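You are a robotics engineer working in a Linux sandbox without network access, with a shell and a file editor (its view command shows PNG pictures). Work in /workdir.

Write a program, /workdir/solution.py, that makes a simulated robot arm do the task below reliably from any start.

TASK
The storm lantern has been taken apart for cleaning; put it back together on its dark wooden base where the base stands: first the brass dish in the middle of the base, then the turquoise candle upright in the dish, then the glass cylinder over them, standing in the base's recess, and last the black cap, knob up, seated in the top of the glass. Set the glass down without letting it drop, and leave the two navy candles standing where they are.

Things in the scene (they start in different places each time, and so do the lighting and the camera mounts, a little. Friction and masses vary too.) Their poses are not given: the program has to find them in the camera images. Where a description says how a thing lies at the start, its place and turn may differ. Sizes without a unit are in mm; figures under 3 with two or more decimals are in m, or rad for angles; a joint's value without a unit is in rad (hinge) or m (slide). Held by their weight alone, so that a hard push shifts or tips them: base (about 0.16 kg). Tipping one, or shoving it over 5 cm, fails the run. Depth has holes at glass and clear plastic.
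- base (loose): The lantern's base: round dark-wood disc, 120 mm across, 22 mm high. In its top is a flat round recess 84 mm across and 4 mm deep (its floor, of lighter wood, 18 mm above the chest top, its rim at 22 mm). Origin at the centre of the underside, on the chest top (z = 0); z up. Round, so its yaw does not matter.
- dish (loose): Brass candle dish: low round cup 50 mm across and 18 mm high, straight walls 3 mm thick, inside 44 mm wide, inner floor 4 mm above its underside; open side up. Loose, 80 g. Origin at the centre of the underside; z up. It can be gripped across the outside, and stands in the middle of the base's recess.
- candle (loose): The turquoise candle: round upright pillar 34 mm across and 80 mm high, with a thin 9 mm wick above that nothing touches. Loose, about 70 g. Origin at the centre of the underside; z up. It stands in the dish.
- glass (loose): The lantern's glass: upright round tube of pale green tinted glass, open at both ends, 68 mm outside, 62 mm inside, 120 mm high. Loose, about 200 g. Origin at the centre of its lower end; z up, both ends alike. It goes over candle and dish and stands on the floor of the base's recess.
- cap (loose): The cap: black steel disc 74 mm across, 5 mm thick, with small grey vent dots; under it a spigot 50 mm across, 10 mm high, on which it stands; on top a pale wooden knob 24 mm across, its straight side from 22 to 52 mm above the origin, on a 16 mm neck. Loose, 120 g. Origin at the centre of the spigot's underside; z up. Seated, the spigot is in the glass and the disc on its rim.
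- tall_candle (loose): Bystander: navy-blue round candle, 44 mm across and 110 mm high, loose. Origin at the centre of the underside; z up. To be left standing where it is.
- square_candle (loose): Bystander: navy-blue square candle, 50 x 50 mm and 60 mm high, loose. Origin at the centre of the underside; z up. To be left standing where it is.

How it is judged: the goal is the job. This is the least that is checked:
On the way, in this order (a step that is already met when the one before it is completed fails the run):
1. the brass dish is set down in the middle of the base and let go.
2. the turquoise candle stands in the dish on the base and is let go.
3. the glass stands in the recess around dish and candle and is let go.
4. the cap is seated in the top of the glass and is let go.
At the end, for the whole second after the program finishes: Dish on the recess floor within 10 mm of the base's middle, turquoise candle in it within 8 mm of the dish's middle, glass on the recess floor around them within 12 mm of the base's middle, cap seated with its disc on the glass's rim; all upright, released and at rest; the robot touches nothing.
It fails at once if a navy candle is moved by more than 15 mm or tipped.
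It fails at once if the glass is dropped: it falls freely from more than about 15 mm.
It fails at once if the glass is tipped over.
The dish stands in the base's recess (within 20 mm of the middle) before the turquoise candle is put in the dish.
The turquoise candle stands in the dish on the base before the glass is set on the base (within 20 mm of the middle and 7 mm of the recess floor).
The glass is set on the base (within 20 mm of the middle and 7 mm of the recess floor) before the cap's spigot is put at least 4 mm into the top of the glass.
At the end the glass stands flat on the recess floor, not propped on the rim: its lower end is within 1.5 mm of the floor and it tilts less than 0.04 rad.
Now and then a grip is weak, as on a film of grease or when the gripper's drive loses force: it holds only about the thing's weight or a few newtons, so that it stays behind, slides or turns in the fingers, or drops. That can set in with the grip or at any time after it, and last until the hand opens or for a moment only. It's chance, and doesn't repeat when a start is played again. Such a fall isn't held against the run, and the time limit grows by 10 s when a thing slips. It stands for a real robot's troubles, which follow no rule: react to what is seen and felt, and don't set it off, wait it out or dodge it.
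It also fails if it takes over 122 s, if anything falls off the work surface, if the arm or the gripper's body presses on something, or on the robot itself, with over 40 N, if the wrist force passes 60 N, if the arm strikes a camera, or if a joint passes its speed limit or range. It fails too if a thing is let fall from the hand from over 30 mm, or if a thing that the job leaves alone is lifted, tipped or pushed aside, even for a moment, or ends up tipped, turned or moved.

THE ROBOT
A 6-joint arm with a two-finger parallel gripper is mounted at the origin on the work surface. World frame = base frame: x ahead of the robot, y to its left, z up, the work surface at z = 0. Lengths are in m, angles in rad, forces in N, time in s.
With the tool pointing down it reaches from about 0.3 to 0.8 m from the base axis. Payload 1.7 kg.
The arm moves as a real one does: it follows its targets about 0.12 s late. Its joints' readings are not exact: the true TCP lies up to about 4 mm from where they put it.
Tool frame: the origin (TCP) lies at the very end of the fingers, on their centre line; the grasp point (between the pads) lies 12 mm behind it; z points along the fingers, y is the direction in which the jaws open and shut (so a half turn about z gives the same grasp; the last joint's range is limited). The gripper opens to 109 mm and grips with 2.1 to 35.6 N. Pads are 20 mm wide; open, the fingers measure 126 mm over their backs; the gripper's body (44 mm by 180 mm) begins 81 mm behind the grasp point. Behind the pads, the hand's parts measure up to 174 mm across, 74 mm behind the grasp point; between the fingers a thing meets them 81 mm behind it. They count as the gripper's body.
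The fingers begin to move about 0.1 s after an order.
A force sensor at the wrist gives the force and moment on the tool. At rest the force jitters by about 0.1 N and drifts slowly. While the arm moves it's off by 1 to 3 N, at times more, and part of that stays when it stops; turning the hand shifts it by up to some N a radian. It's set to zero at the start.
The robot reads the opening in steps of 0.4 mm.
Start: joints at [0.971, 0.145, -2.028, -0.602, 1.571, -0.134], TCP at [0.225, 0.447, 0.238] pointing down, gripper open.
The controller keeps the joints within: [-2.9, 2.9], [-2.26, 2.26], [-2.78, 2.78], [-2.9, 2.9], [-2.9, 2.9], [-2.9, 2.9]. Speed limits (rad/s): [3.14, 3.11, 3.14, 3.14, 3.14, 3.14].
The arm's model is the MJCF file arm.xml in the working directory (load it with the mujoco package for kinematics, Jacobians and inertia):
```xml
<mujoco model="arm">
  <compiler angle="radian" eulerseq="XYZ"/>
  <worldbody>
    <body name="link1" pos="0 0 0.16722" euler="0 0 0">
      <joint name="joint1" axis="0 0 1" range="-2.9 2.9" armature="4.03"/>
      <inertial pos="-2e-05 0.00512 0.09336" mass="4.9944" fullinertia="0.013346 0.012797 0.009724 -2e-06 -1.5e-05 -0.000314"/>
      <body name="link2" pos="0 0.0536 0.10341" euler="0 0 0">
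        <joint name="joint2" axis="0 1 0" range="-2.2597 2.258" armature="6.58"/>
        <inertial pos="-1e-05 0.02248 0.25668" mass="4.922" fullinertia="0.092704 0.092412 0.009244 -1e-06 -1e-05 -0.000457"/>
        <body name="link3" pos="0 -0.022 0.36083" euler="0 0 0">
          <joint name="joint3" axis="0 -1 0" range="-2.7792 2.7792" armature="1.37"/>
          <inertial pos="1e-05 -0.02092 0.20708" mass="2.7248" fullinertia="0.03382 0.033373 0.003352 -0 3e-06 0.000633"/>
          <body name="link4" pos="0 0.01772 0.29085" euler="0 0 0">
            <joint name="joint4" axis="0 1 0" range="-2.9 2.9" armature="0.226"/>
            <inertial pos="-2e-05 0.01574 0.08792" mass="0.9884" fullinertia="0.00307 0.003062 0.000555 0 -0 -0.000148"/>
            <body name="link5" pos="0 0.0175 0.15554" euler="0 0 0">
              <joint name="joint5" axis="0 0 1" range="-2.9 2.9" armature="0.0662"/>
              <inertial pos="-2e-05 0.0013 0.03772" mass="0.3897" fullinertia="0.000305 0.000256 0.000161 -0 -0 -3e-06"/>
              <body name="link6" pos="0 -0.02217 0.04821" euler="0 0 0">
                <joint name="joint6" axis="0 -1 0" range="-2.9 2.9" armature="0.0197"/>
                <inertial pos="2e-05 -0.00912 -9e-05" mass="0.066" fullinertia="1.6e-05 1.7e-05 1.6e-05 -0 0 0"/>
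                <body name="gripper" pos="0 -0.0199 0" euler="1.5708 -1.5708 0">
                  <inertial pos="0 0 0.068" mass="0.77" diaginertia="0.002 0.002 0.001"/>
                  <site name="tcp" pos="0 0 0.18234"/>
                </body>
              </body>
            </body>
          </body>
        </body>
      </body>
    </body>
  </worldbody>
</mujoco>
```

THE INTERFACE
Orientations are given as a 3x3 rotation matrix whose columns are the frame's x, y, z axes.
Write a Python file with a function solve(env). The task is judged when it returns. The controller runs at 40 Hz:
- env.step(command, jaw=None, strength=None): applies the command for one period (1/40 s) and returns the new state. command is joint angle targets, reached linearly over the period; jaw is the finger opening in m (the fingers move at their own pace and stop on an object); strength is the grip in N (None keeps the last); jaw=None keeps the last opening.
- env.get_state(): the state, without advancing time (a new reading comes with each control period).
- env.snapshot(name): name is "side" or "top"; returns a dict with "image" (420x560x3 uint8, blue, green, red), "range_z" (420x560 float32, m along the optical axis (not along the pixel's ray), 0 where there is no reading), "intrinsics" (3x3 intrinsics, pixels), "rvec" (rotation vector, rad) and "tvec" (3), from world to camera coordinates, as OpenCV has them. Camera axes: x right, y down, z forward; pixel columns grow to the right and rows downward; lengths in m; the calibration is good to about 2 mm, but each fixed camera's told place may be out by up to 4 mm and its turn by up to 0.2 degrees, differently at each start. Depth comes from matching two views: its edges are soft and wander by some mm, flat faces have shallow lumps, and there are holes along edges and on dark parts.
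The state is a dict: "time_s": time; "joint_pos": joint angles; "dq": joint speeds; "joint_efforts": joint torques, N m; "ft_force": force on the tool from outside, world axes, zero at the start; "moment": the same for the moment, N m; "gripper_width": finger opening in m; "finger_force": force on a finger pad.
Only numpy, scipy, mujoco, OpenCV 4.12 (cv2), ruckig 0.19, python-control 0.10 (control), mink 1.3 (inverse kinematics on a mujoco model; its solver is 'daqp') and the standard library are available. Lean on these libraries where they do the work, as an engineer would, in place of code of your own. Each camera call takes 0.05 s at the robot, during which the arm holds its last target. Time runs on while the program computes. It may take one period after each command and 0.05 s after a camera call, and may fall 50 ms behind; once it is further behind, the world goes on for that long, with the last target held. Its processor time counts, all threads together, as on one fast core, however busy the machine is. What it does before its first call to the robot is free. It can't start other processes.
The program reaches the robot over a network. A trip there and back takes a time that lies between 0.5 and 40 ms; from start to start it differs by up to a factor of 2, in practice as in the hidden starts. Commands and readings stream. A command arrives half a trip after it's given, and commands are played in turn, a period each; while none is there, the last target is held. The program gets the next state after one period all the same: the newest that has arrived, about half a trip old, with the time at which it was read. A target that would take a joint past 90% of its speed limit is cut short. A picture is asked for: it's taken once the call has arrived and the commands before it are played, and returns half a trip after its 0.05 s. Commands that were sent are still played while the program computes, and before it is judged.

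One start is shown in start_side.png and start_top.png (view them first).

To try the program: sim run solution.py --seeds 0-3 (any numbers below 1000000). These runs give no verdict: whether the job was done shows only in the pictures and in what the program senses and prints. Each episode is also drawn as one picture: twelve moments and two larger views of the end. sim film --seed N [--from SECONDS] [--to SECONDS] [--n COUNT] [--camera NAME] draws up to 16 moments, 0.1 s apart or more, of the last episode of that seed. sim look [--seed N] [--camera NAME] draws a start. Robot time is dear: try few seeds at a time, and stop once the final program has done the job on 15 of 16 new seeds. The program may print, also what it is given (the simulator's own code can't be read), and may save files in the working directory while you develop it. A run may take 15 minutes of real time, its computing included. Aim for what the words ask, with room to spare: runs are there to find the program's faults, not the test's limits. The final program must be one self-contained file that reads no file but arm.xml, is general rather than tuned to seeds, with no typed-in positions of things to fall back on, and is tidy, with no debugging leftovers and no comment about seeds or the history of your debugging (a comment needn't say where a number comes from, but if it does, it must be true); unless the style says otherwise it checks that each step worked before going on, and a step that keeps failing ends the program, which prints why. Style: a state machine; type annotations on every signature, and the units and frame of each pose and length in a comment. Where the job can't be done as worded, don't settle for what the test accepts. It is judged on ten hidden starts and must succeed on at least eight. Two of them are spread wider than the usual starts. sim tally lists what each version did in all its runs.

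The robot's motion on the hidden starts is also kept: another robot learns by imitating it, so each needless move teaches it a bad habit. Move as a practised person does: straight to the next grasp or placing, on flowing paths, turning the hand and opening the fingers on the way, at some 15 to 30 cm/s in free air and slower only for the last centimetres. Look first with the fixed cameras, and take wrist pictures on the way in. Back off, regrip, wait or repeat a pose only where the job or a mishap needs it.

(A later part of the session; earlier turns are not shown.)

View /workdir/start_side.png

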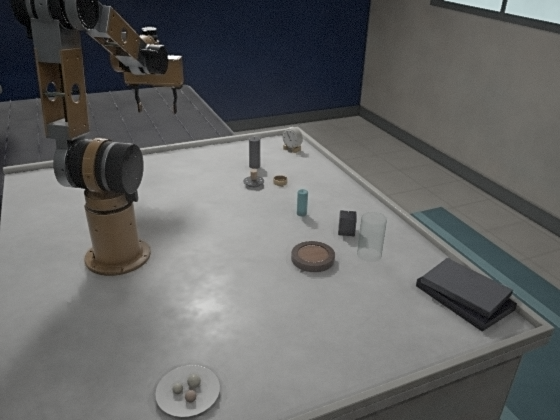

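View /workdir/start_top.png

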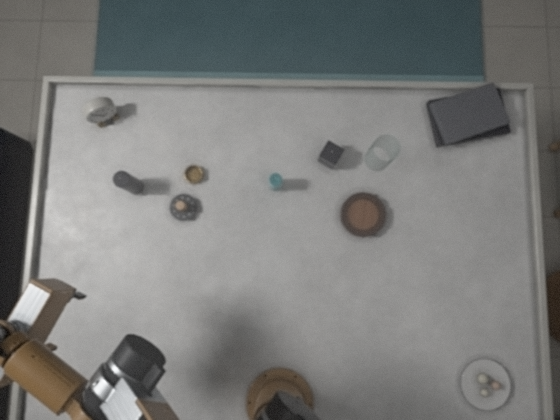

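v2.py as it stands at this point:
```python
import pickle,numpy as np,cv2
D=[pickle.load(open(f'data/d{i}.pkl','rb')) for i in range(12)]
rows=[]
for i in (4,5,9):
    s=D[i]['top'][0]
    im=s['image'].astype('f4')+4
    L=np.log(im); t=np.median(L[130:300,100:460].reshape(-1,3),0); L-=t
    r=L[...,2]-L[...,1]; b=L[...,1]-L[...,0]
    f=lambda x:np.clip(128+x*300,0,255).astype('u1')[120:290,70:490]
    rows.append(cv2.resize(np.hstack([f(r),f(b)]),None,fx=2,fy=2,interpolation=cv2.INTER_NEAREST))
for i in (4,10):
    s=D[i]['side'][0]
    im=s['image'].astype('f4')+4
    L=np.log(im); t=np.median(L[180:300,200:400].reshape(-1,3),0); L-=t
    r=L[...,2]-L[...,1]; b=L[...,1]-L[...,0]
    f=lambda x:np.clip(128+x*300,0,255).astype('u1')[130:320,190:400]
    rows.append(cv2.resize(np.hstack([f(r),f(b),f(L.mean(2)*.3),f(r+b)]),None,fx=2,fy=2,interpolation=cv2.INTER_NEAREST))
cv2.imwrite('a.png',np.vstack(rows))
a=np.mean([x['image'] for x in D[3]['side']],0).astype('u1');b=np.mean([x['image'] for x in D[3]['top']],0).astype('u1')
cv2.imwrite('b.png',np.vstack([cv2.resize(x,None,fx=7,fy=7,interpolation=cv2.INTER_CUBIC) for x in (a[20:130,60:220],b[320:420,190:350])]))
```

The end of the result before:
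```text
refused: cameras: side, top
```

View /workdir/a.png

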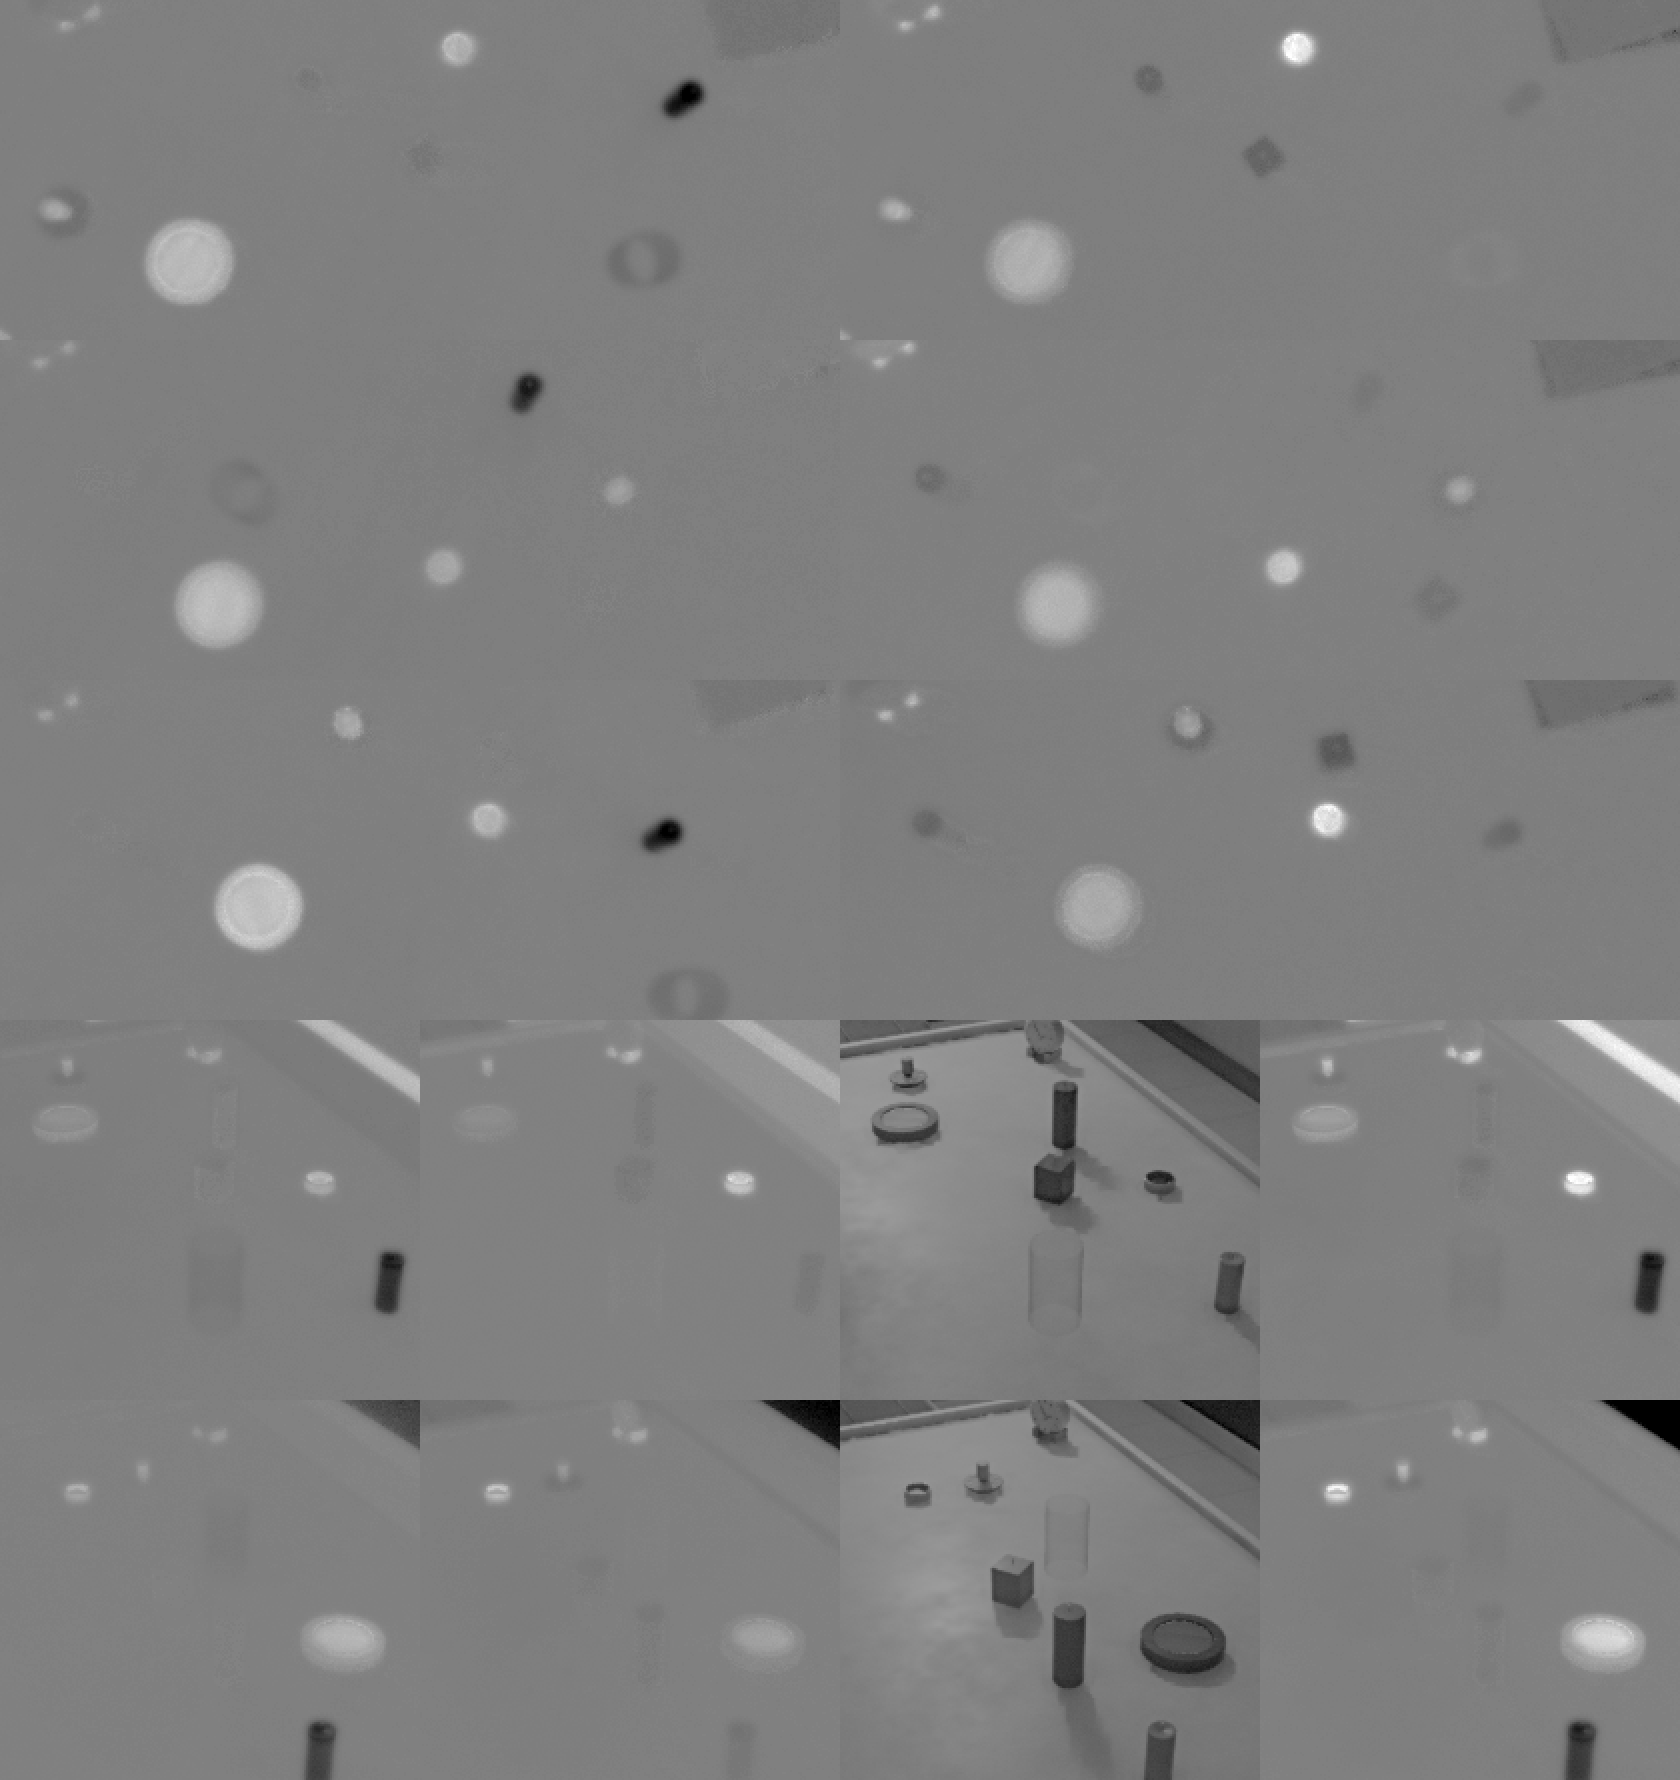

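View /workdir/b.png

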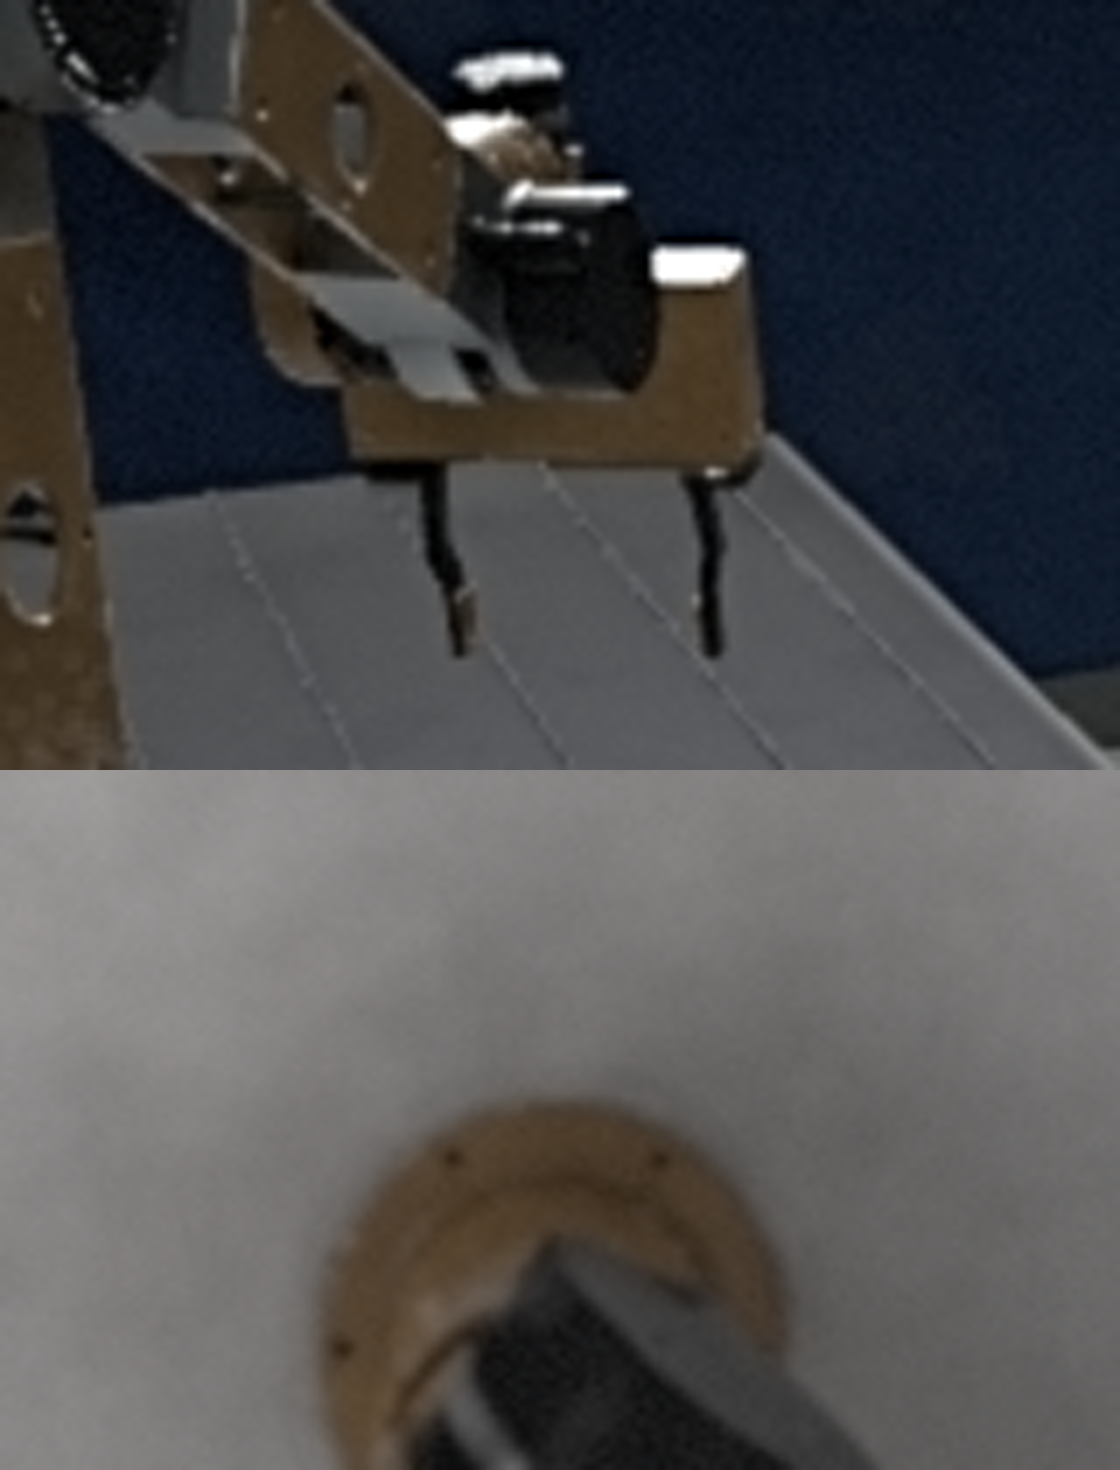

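```bash
cd /workdir; cat > per.py <<'E'
import pickle,numpy as np,cv2,time
np.set_printoptions(suppress=True,precision=2,linewidth=170)
class View:
    def __init__(s,snap):
        s.K=snap['intrinsics'];s.R=cv2.Rodrigues(snap['rvec'])[0];s.t=snap['tvec'];s.eye=-s.R.T@s.t
        s.depth=snap['range_z'];s.im=snap['image']
        v,u=np.mgrid[:420,:560];K=s.K
        s.rays=np.stack([(u-K[0,2])/K[0,0],(v-K[1,2])/K[1,1],np.ones(u.shape)],-1)@s.R
        s.W=s.eye+s.rays*s.depth[...,None]
        W=s.W;m=(W[...,0]>.2)&(W[...,0]<.75)&(abs(W[...,1])<.5)&(abs(W[...,2])<.015)&(s.depth>0)
        A=np.c_[W[m][:,:2]-[.5,0],np.ones(m.sum())];s.plane=np.linalg.lstsq(A,W[m][:,2],rcond=None)[0]
        s.h=W[...,2]-(W[...,:2]-[.5,0])@s.plane[:2]-s.plane[2]
        im=s.im.astype('f4');im/=np.median(im[m],0)
        Y=im@np.float32([.114,.587,.299]);Yb=cv2.GaussianBlur(Y,(0,0),1.5)+.15
        s.Y=Y
        s.F=dict(red=(im[...,2]-im[...,1])/Yb,yel=(im[...,1]-im[...,0])/Yb,hole=cv2.GaussianBlur((s.depth==0).astype('f4'),(0,0),.8),dark=-Y,light=Y)
        s.F['cyan']=-s.F['red'];s.F['warm']=s.F['red']+s.F['yel'];s.F['brass']=s.F['yel']
    def proj(s,P):
        c=P@s.R.T+s.t;return c[...,:2]/c[...,2:]*s.K[0,0]+s.K[:2,2]
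    def back(s,uv,z):
        d=np.r_[(uv-s.K[:2,2])/s.K[0,0],1]@s.R;return s.eye+d*(z-s.eye[2])/d[2]
TH=np.linspace(0,2*np.pi,48,endpoint=False);C=np.c_[np.cos(TH),np.sin(TH),0*TH]
def outline(v,p,r,z0,z1):
    P=np.vstack([p+C*r+[0,0,z] for z in(z0,z1)])
    h=cv2.convexHull(v.proj(P).astype('f4'))[:,0].astype(float);h=np.vstack([h,h[:1]])
    s=np.r_[0,np.cumsum(np.linalg.norm(np.diff(h,axis=0),axis=1))];t=np.linspace(0,s[-1],max(24,int(s[-1])),endpoint=False)
    q=np.c_[np.interp(t,s,h[:,0]),np.interp(t,s,h[:,1])];d=np.roll(q,-1,0)-np.roll(q,1,0);n=np.c_[d[:,1],-d[:,0]];n/=np.linalg.norm(n,axis=1)[:,None]
    return q,n
def samp(F,q): return cv2.remap(F,q[...,0].astype('f4'),q[...,1].astype('f4'),cv2.INTER_CUBIC,borderMode=cv2.BORDER_REPLICATE)
def fit(v,p,ch,r,z0,z1,reach=5,keep=None):
    q,n=outline(v,p,r,z0,z1);F=v.F[ch]
    if keep is not None: k=keep(q,n);q,n=q[k],n[k]
    g=np.mgrid[-reach:reach+1,-reach:reach+1].reshape(2,-1).T
    c=samp(F,q+g[:,None]-n)-samp(F,q+g[:,None]+n)
    sc=np.tanh(c/np.percentile(c,95)).mean(1);x=np.r_[g[sc.argmax()],0.]
    A=np.c_[n,np.ones(len(n))]
    for it in range(2):
        t=np.arange(-3,3.01,.25)
        pr=samp(F,(q+x[:2])[:,None]+t[None,:,None]*n[:,None]);gr=pr[:,:-6]-pr[:,6:];tt=t[3:-3]
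        i=gr.argmax(1);ok=(i>0)&(i<len(tt)-1);i=i.clip(1,len(tt)-2);k=np.arange(len(i))
        a,b,c=gr[k,i-1],gr[k,i],gr[k,i+1];d=tt[i]+.125*(a-c)/np.minimum(a-2*b+c,-1e-9)
        w0=ok*np.clip(b/np.percentile(b,75),0,1)**2;w=w0;d=np.where(ok,d,0)
        for j in range(5):
            H=A.T@(A*w[:,None])+np.eye(3)*.1;dx=np.linalg.solve(H,A.T@(w*d));e=d-A@dx;w=w0/(1+(e/.4)**2)
        x[:2]+=dx[:2];x[2]=dx[2]
    return x,w.mean(),np.percentile(b,50)
def peak(m,rad):
    k=cv2.getStructuringElement(cv2.MORPH_ELLIPSE,(2*rad+1,)*2).astype('f4');f=cv2.filter2D(m.astype('f4'),-1,k/k.sum())
    f=cv2.GaussianBlur(f,(0,0),1.5);_,mx,_,l=cv2.minMaxLoc(f);return np.array(l,float),mx
def detect(v):
    G=v.eye+v.rays*(-v.eye[2]/v.rays[...,2:]);r=np.hypot(G[...,0],G[...,1]);ws=(r>.25)&(r<.85)&(G[...,0]>.1)&(G[...,0]<.8)
    F=v.F;h=v.h;o={}
    def put(n,m,rad,z):
        uv,s=peak(m&ws,rad);p=v.back(uv,z);p[2]=0;o[n]=p;return uv
    put('base',(F['red']>.08)&(h>.01)&(h<.035),20,.02)
    far=lambda n,d:np.linalg.norm(G[...,:2]-o[n][:2],axis=-1)>d
    put('candle',(F['cyan']>.1)&(h>.03),7,.06)
    put('glass',v.depth==0,18,.06)
    put('cap',(F['warm']>.1)&(h>.038)&(h<.065),4,.048)
    put('dish',(F['yel']>.1)&(h<.025)&far('base',.07)&far('cap',.04),9,.012)
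    return o
M=[('base','red',.06,0,.022),('base','light',.042,.021,.021),('base','dark',.06,0,.022),('dish','brass',.025,0,.018),('dish','warm',.025,0,.018),('candle','cyan',.017,0,.08),('glass','hole',.034,0,.12),('cap','dark',.037,.01,.015),('cap','warm',.012,.022,.052)]
if __name__=='__main__':
  D=[pickle.load(open(f'data/d{i}.pkl','rb')) for i in range(12)]
  RES=[]
  for d in D:
    T=View(d['top'][0]);S=View(d['side'][0]);o=detect(T);print('---',T.plane*1e3,S.plane*1e3)
    for n,ch,r,z0,z1 in M+[('foot','warm',.085,0,.012)]:
        ps=[];p0=o.get(n,np.zeros(3));info=[]
        for v in(T,S):
            p=p0.copy();zm=(z0+z1)/2
            for it in range(2):
                x,w,b=fit(v,p,ch,r,z0,z1,reach=6 if it==0 else 1)
                p=v.back(v.proj(p+[0,0,zm])+x[:2],zm);p[2]=0
            ps.append(p[:2]);info+=[x[2],w,b];p0=p
        print(f'{n:7}{ch:6}',ps[0]*1e3,(ps[1]-ps[0])*1e3,np.array(info))
E
python per.py
```

```text
--- [0.73 1.11 5.23] [-1.84  1.58  1.69]
base   red    [ 381.28 -259.58] [-3.43 -0.04] [-1.5   0.47  0.06 -1.43  0.34  0.07]
base   light  [ 380.9  -257.31] [-5.64 -6.74] [-0.47  0.5   0.12 -0.22  0.47  0.28]
base   dark   [ 381.26 -258.89] [-4.77 -3.05] [-0.28  0.53  0.22 -0.58  0.69  0.54]
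dish   brass  [ 287.21 -756.  ] [1.78 8.88] [0.26 0.33 0.01 0.53 0.25 0.01]
dish   warm   [ 280.5  -752.38] [11.96  7.68] [ 0.29  0.29  0.02 -0.33  0.18  0.01]
candle cyan   [622.91 269.06] [-5.37 -0.95] [-1.33  0.45  0.09 -1.63  0.56  0.1 ]
glass  hole   [ 419.9 -115.4] [-4.32 -4.33] [-0.06  0.77  0.67 -0.22  0.83  0.7 ]
cap    dark   [ 585.15 -101.96] [-6.05 -3.68] [-0.28  0.52  0.29 -0.37  0.43  0.4 ]
cap    warm   [ 584.48 -101.22] [-10.78 -14.56] [ 1.25  0.43  0.09 -0.63  0.53  0.1 ]
foot   warm   [3.57 1.49] [-4.26 -1.57] [-0.18  0.33  0.1  -0.19  0.35  0.06]
--- [-1.67  2.66  1.12] [ 3.39 -1.12 -3.04]
base   red    [542.   -50.32] [  2.15 -13.22] [-1.49  0.39  0.04 -1.57  0.31  0.04]
base   light  [542.85 -48.32] [  2.79 -15.15] [-0.7   0.5   0.11 -0.2   0.42  0.23]
base   dark   [542.58 -49.01] [  3.12 -11.84] [-0.45  0.43  0.22 -0.58  0.62  0.55]
dish   brass  [ 183.91 -715.88] [-2.05 15.66] [ 0.86  0.18  0.02 -0.98  0.26  0.01]
/workdir/per.py:42: RuntimeWarning: divide by zero encountered in divide
  w0=ok*np.clip(b/np.percentile(b,75),0,1)**2;w=w0;d=np.where(ok,d,0)
/workdir/per.py:42: RuntimeWarning: invalid value encountered in divide
  w0=ok*np.clip(b/np.percentile(b,75),0,1)**2;w=w0;d=np.where(ok,d,0)
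Traceback (most recent call last):
  File "/workdir/per.py", line 73, in <module>
    x,w,b=fit(v,p,ch,r,z0,z1,reach=6 if it==0 else 1)
          ~~~^^^^^^^^^^^^^^^^^^^^^^^^^^^^^^^^^^^^^^^^
  File "/workdir/per.py", line 31, in fit
    q,n=outline(v,p,r,z0,z1);F=v.F[ch]
        ~~~~~~~^^^^^^^^^^^^^
  File "/workdir/per.py", line 26, in outline
    s=np.r_[0,np.cumsum(np.linalg.norm(np.diff(h,axis=0),axis=1))];t=np.linspace(0,s[-1],max(24,int(s[-1])),endpoint=False)
                                                                                                ~~~^^^^^^^
ValueError: cannot convert float NaN to integer
```

```bash
cd /workdir; sed -i "s/(F\['yel'\]>.1)&(h<.025)/(F['yel']>.1)\&(abs(h-.008)<.02)/; s/('dish','warm',.025,0,.018)/('dish','dark',.025,0,.018),('candle','dark',.017,0,.08)/; s/np.percentile(b,75)/max(1e-6,np.percentile(b,75))/" per.py; python per.py
```

```text
--- [0.73 1.11 5.23] [-1.84  1.58  1.69]
base   red    [ 381.28 -259.58] [-3.43 -0.04] [-1.5   0.47  0.06 -1.43  0.34  0.07]
base   light  [ 380.9  -257.31] [-5.64 -6.74] [-0.47  0.5   0.12 -0.22  0.47  0.28]
base   dark   [ 381.26 -258.89] [-4.77 -3.05] [-0.28  0.53  0.22 -0.58  0.69  0.54]
dish   brass  [426.21 227.07] [-6.36 -4.64] [-0.81  0.53  0.08 -1.11  0.52  0.09]
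dish   dark   [427.15 224.84] [-6.55 -1.75] [ 0.33  0.28  0.2  -0.38  0.35  0.46]
candle dark   [622.   267.73] [-5.96 -2.75] [-0.52  0.45  0.19 -0.48  0.58  0.48]
candle cyan   [622.91 269.06] [-5.37 -0.95] [-1.33  0.45  0.09 -1.63  0.56  0.1 ]
glass  hole   [ 419.9 -115.4] [-4.32 -4.33] [-0.06  0.77  0.67 -0.22  0.83  0.7 ]
cap    dark   [ 585.15 -101.96] [-6.05 -3.68] [-0.28  0.52  0.29 -0.37  0.43  0.4 ]
cap    warm   [ 584.48 -101.22] [-10.78 -14.56] [ 1.25  0.43  0.09 -0.63  0.53  0.1 ]
foot   warm   [3.57 1.49] [-4.26 -1.57] [-0.18  0.33  0.1  -0.19  0.35  0.06]
--- [-1.67  2.66  1.12] [ 3.39 -1.12 -3.04]
base   red    [542.   -50.32] [  2.15 -13.22] [-1.49  0.39  0.04 -1.57  0.31  0.04]
base   light  [542.85 -48.32] [  2.79 -15.15] [-0.7   0.5   0.11 -0.2   0.42  0.23]
base   dark   [542.58 -49.01] [  3.12 -11.84] [-0.45  0.43  0.22 -0.58  0.62  0.55]
dish   brass  [695.34  44.38] [  2.63 -14.38] [-1.4   0.58  0.08 -1.53  0.53  0.08]
dish   dark   [694.48  44.24] [  4.48 -13.7 ] [-0.31  0.44  0.26 -0.49  0.49  0.52]
candle dark   [694.07 -46.33] [  2.62 -12.77] [-0.45  0.6   0.23 -0.39  0.66  0.45]
candle cyan   [695.3  -45.97] [  2.81 -11.52] [-1.4   0.43  0.09 -1.32  0.59  0.1 ]
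glass  hole   [558.83 280.33] [  3.01 -14.58] [-0.21  0.76  0.67 -0.19  0.71  0.69]
cap    dark   [443.98 304.77] [  3.77 -13.82] [-0.2   0.52  0.28 -0.31  0.43  0.47]
cap    warm   [444.79 305.39] [ -2.16 -31.96] [ 1.03  0.6   0.09 -0.51  0.45  0.08]
foot   warm   [-5.16  4.73] [  5.92 -11.58] [-0.37  0.33  0.11 -1.23  0.46  0.13]
--- [ 1.26 -2.5   1.07] [ 4.72 -4.04 -3.17]
base   red    [534.48 -32.3 ] [-2.49 -2.18] [-1.23  0.46  0.06 -1.53  0.42  0.05]
base   light  [533.88 -29.76] [-4.65 -8.93] [-0.67  0.47  0.09 -0.22  0.37  0.27]
base   dark   [534.64 -31.71] [-3.1  -4.86] [-0.3   0.47  0.23 -0.58  0.63  0.47]
dish   brass  [ 598.36 -340.85] [-2.91 -2.67] [-1.22  0.43  0.07 -1.39  0.45  0.09]
dish   dark   [ 597.82 -338.76] [-2.11 -3.85] [-0.39  0.39  0.19 -0.53  0.38  0.39]
candle dark   [514.5  374.52] [ -3.84 -10.33] [-0.31  0.5   0.21 -0.4   0.62  0.57]
candle cyan   [514.31 374.67] [ -3.85 -12.1 ] [-1.03  0.41  0.08 -1.55  0.52  0.1 ]
glass  hole   [504.91 138.25] [-2.22 -7.79] [-0.06  0.79  0.67 -0.14  0.77  0.7 ]
cap    dark   [ 433.56 -307.86] [-2.   -1.71] [-0.25  0.6   0.27 -0.39  0.47  0.43]
cap    warm   [ 433.18 -306.81] [-3.2  -5.18] [ 1.36  0.42  0.09 -0.17  0.41  0.09]
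foot   warm   [-0.14 -2.95] [ 1.85 -4.18] [-0.19  0.35  0.1  -0.52  0.33  0.08]
--- [ 2.69 -0.05  0.84] [3.91 0.87 1.4 ]
base   red    [509.78 279.85] [2.94 5.19] [-1.2   0.41  0.05 -1.75  0.42  0.04]
base   light  [510.83 280.43] [-2.84 -4.38] [-0.46  0.59  0.15  0.79  0.46  0.36]
base   dark   [511.29 280.41] [3.36 6.22] [-0.24  0.47  0.3  -0.38  0.57  0.52]
dish   brass  [ 504.2  -218.53] [3.48 6.19] [-1.35  0.48  0.08 -1.36  0.57  0.09]
dish   dark   [ 501.69 -222.17] [ 6.4  10.41] [ 0.33  0.2   0.16 -0.57  0.3   0.34]
candle dark   [444.7  -83.41] [3.71 4.83] [-0.14  0.35  0.13 -0.36  0.62  0.46]
candle cyan   [444.44 -82.35] [4.67 5.69] [-0.87  0.39  0.09 -1.27  0.65  0.1 ]
glass  hole   [518.39 445.47] [3.5  6.25] [-0.1   0.78  0.67 -0.04  0.55  0.67]
cap    dark   [ 661.18 -195.94] [3.83 5.94] [-0.31  0.55  0.28 -0.29  0.47  0.42]
cap    warm   [ 660.27 -195.52] [1.07 0.78] [ 1.4   0.49  0.09 -0.46  0.41  0.1 ]
foot   warm   [ 1.23 -0.05] [5.36 2.97] [-0.17  0.34  0.1  -0.65  0.34  0.08]
--- [ 1.06  2.67 -4.26] [ 0.8   2.03 -2.54]
base   red    [390.65 311.82] [-4.19 -5.69] [-1.29  0.5   0.05 -1.03  0.33  0.02]
base   light  [390.89 312.76] [ -9.33 -15.68] [-0.78  0.6   0.14  0.7   0.49  0.42]
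base   dark   [391.06 311.78] [-3.75 -4.2 ] [-0.25  0.51  0.3  -0.36  0.54  0.38]
dish   brass  [696.6  -50.55] [-4.43 -5.15] [-1.47  0.5   0.07 -1.15  0.55  0.05]
dish   dark   [694.53 -49.9 ] [-2.06 -6.4 ] [-0.32  0.33  0.23 -0.32  0.42  0.39]
candle dark   [ 614.74 -354.77] [-0.82 -7.18] [-0.19  0.32  0.1  -0.49  0.66  0.33]
candle cyan   [ 616.64 -353.7 ] [-2.59 -7.24] [-1.14  0.55  0.09 -1.58  0.5   0.07]
glass  hole   [ 396.78 -286.02] [-1.6  -7.99] [-0.2   0.78  0.67 -0.28  0.73  0.7 ]
cap    dark   [455.27 489.98] [-5.06 -8.57] [-0.    0.49  0.27  0.2   0.49  0.29]
cap    warm   [455.17 488.92] [-5.59 -6.34] [-0.06  0.43  0.09 -0.74  0.59  0.06]
foot   warm   [0.28 3.04] [-3.01 -5.81] [-0.53  0.35  0.09 -0.62  0.36  0.06]
--- [ 0.81 -0.85 -1.35] [ 3.98 -0.51  2.8 ]
base   red    [390.76 245.44] [4.46 5.33] [-1.42  0.41  0.04 -1.51  0.45  0.06]
base   light  [389.67 245.15] [5.79 3.33] [-0.64  0.51  0.11 -0.22  0.48  0.29]
base   dark   [390.54 245.03] [5.84 5.38] [-0.38  0.49  0.27 -0.4   0.62  0.67]
dish   brass  [443.17 -53.13] [3.98 2.81] [-1.18  0.41  0.05 -1.67  0.52  0.09]
dish   dark   [444.77 -54.03] [3.48 5.61] [-0.22  0.34  0.21 -0.27  0.42  0.5 ]
candle dark   [ 675.11 -162.11] [7.63 4.87] [ 0.17  0.35  0.07 -0.39  0.59  0.36]
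candle cyan   [ 676.07 -161.79] [6.1 5.5] [-0.74  0.44  0.07 -1.39  0.62  0.1 ]
glass  hole   [531.11 206.44] [5.7  4.47] [-0.18  0.79  0.67 -0.    0.66  0.7 ]
cap    dark   [ 545.79 -286.22] [5.65 4.93] [-0.27  0.65  0.21 -0.37  0.45  0.46]
cap    warm   [ 544.13 -285.94] [ 3.64 -1.47] [0.75 0.5  0.06 0.4  0.41 0.08]
foot   warm   [-1.35 -0.42] [4.1  4.27] [-0.32  0.33  0.09 -0.68  0.36  0.09]
--- [ 0.1   0.91 -3.07] [1.31 1.73 4.78]
base   red    [413.2  497.43] [ 1.07 10.64] [-1.49  0.42  0.06 -1.54  0.32  0.03]
base   light  [414.38 497.95] [ 0.3 -4.3] [-0.69  0.54  0.14  1.03  0.35  0.25]
base   dark   [414.09 498.16] [-1.92  9.39] [-0.53  0.53  0.33 -0.33  0.56  0.55]
dish   brass  [ 427.96 -269.69] [1.99 3.49] [-1.17  0.5   0.08 -1.32  0.51  0.1 ]
dish   dark   [ 424.69 -272.18] [4.72 4.31] [ 0.2   0.19  0.19 -0.77  0.31  0.53]
candle dark   [ 599.25 -388.69] [1.99 1.68] [-0.37  0.4   0.13 -0.39  0.58  0.43]
candle cyan   [ 599.82 -388.59] [2.14 2.59] [-1.28  0.48  0.08 -1.44  0.52  0.1 ]
glass  hole   [255.12 681.1 ] [-12.62  57.1 ] [ 0.16  0.1   0.   -0.62  0.17  0.  ]
cap    dark   [634.21 124.23] [-0.26  4.33] [-0.38  0.53  0.35  0.17  0.48  0.3 ]
cap    warm   [633.97 124.28] [-2.92  1.88] [ 1.1   0.48  0.08 -1.13  0.58  0.07]
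foot   warm   [0.04 0.73] [-2.46  3.36] [-0.57  0.37  0.11 -0.93  0.43  0.11]
--- [-0.29 -1.33  5.36] [ 1.52 -2.1  -3.04]
base   red    [636.21 116.23] [-2.55 -4.5 ] [-1.46  0.52  0.07 -1.59  0.33  0.04]
base   light  [635.08 117.52] [-3.1  -7.73] [-0.39  0.56  0.13 -0.31  0.5   0.25]
base   dark   [636.26 116.73] [-2.92 -5.48] [-0.34  0.51  0.3  -0.43  0.68  0.53]
dish   brass  [519.73 133.62] [-2.83 -5.17] [-1.28  0.49  0.08 -0.89  0.58  0.06]
dish   dark   [519.27 132.94] [-2.72 -5.08] [-0.44  0.42  0.28 -0.39  0.45  0.42]
candle dark   [434.12 184.75] [-10.82 -30.17] [-0.27  0.49  0.2  -0.46  0.47  0.35]
candle cyan   [434.36 185.78] [-0.63 -0.69] [-1.26  0.49  0.09 -1.05  0.5   0.06]
glass  hole   [ 372.24 -271.85] [-0.45 -2.88] [-0.1   0.81  0.67 -0.28  0.75  0.7 ]
cap    dark   [ 476.42 -396.63] [-0.74 -1.17] [-0.38  0.64  0.28 -0.4   0.47  0.4 ]
cap    warm   [ 476.13 -396.11] [-2.43 -3.83] [ 1.47  0.4   0.08 -0.12  0.37  0.06]
foot   warm   [-2.5 -3.8] [ 1.01 -4.19] [-0.22  0.34  0.1  -0.57  0.38  0.06]
--- [ 4.63 -0.2  -1.53] [ 2.94 -0.24  0.97]
base   red    [620.88 206.11] [-4.39  2.46] [-1.53  0.49  0.07 -1.52  0.38  0.04]
base   light  [619.41 207.11] [-8.63 -7.21] [-0.59  0.47  0.12  0.61  0.41  0.21]
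base   dark   [620.8  206.65] [-3.33  2.19] [-0.43  0.53  0.31 -0.33  0.51  0.52]
dish   brass  [ 429.67 -437.05] [-3.84  1.15] [-1.18  0.44  0.07 -1.03  0.52  0.06]
dish   dark   [ 429.35 -434.22] [-2.83 -2.1 ] [-0.56  0.53  0.18 -0.39  0.4   0.3 ]
candle dark   [525.68 271.69] [-2.86  3.2 ] [-0.43  0.55  0.22 -0.33  0.61  0.45]
candle cyan   [525.76 271.66] [-2.52  5.25] [-1.3   0.44  0.09 -1.12  0.5   0.06]
glass  hole   [474.55 152.4 ] [-2.39  1.84] [-0.14  0.78  0.67 -0.18  0.62  0.68]
cap    dark   [656.27 -38.55] [-3.23  2.75] [-0.39  0.6   0.32 -0.31  0.41  0.37]
cap    warm   [655.22 -38.48] [-5.15 -2.46] [ 1.21  0.4   0.09 -0.7   0.49  0.06]
foot   warm   [ 0.85 -1.76] [-1.4   2.18] [-0.3   0.33  0.1  -0.5   0.32  0.05]
--- [ 1.74  0.12 -1.44] [ 0.89  3.63 -1.04]
base   red    [449.98 206.63] [-11.65   0.87] [-1.35  0.45  0.06 -1.21  0.39  0.02]
base   light  [450.78 207.46] [-12.02  -0.18] [-0.44  0.52  0.14 -0.39  0.44  0.25]
base   dark   [450.55 206.89] [-11.01   3.14] [-0.26  0.49  0.29 -0.38  0.47  0.34]
dish   brass  [ 563.71 -109.76] [-10.1    2.17] [-1.33  0.47  0.08 -1.3   0.54  0.06]
dish   dark   [ 562.45 -111.02] [-10.27   1.04] [-0.34  0.31  0.21 -0.56  0.32  0.44]
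candle dark   [ 527.35 -339.85] [-9.44 -0.69] [-0.19  0.32  0.11 -0.37  0.55  0.31]
candle cyan   [ 528.15 -340.01] [-9.11  1.62] [-1.01  0.41  0.08 -1.38  0.53  0.06]
glass  hole   [ 315.2  -349.06] [-8.65 -1.15] [-0.16  0.74  0.68 -0.24  0.73  0.69]
cap    dark   [699.03  80.16] [-12.61   0.01] [-0.38  0.58  0.35  0.14  0.43  0.18]
cap    warm   [696.68  77.68] [-12.63  -1.34] [ 0.84  0.33  0.09 -0.76  0.41  0.07]
foot   warm   [4.33 1.55] [-8.6  -0.34] [ 0.03  0.33  0.1  -0.83  0.42  0.08]
--- [-2.22 -0.71  2.21] [2.7  1.33 3.63]
base   red    [ 595.68 -250.76] [5.81 4.11] [-1.45  0.43  0.05 -1.23  0.28  0.02]
base   light  [ 595.18 -248.58] [5.09 1.13] [-0.66  0.42  0.1  -0.32  0.47  0.15]
base   dark   [ 595.76 -250.27] [6.59 4.19] [-0.4   0.5   0.23 -0.36  0.59  0.36]
dish   brass  [409.74 351.28] [ 7.16 11.43] [-0.76  0.64  0.08 -1.09  0.62  0.05]
dish   dark   [409.45 350.47] [ 4.09 -0.24] [-0.1   0.43  0.25  0.55  0.35  0.4 ]
candle dark   [ 426.44 -467.42] [6.13 1.91] [-0.15  0.35  0.1  -0.36  0.64  0.29]
candle cyan   [ 427.29 -468.06] [5.51 3.06] [-1.15  0.49  0.09 -1.29  0.46  0.05]
glass  hole   [540.97   9.88] [7.46 5.08] [-0.14  0.78  0.67 -0.15  0.74  0.69]
cap    dark   [531.67 336.24] [5.95 4.3 ] [-0.14  0.54  0.28  0.16  0.51  0.19]
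cap    warm   [532.85 337.  ] [ 7.   10.64] [ 0.46  0.45  0.09 -0.84  0.53  0.05]
foot   warm   [-5.12 -1.81] [5.26 5.34] [-0.37  0.36  0.1  -0.56  0.39  0.07]
--- [ 0.57  2.47 -0.91] [-0.27  2.51  0.96]
base   red    [698.69 -51.96] [-6.08  4.26] [-1.59  0.44  0.05 -1.3   0.29  0.03]
base   light  [696.34 -50.07] [-4.52  2.57] [-0.37  0.46  0.14 -0.18  0.51  0.25]
base   dark   [697.74 -51.53] [-4.81  5.5 ] [-0.47  0.46  0.24 -0.39  0.59  0.47]
dish   brass  [581.71  64.46] [-6.42  5.64] [-1.25  0.41  0.06 -0.75  0.52  0.04]
dish   dark   [579.61  63.84] [-4.79  5.96] [-0.33  0.32  0.18 -0.28  0.38  0.29]
candle dark   [ 458.22 -247.26] [-1.91  3.35] [ 0.47  0.24  0.09 -0.36  0.61  0.29]
candle cyan   [ 461.27 -247.65] [-4.45  4.61] [-0.9   0.45  0.09 -1.18  0.49  0.05]
glass  hole   [480.62   7.45] [-4.61  4.35] [-0.11  0.76  0.66 -0.17  0.79  0.7 ]
cap    dark   [ 589.64 -249.51] [-4.44  5.07] [-0.23  0.57  0.26 -0.36  0.4   0.34]
cap    warm   [ 590.68 -248.09] [-7.79 -0.11] [ 1.05  0.49  0.08 -0.11  0.5   0.06]
foot   warm   [1.38 1.96] [-6.33  3.9 ] [-0.31  0.34  0.09 -0.55  0.36  0.06]
```

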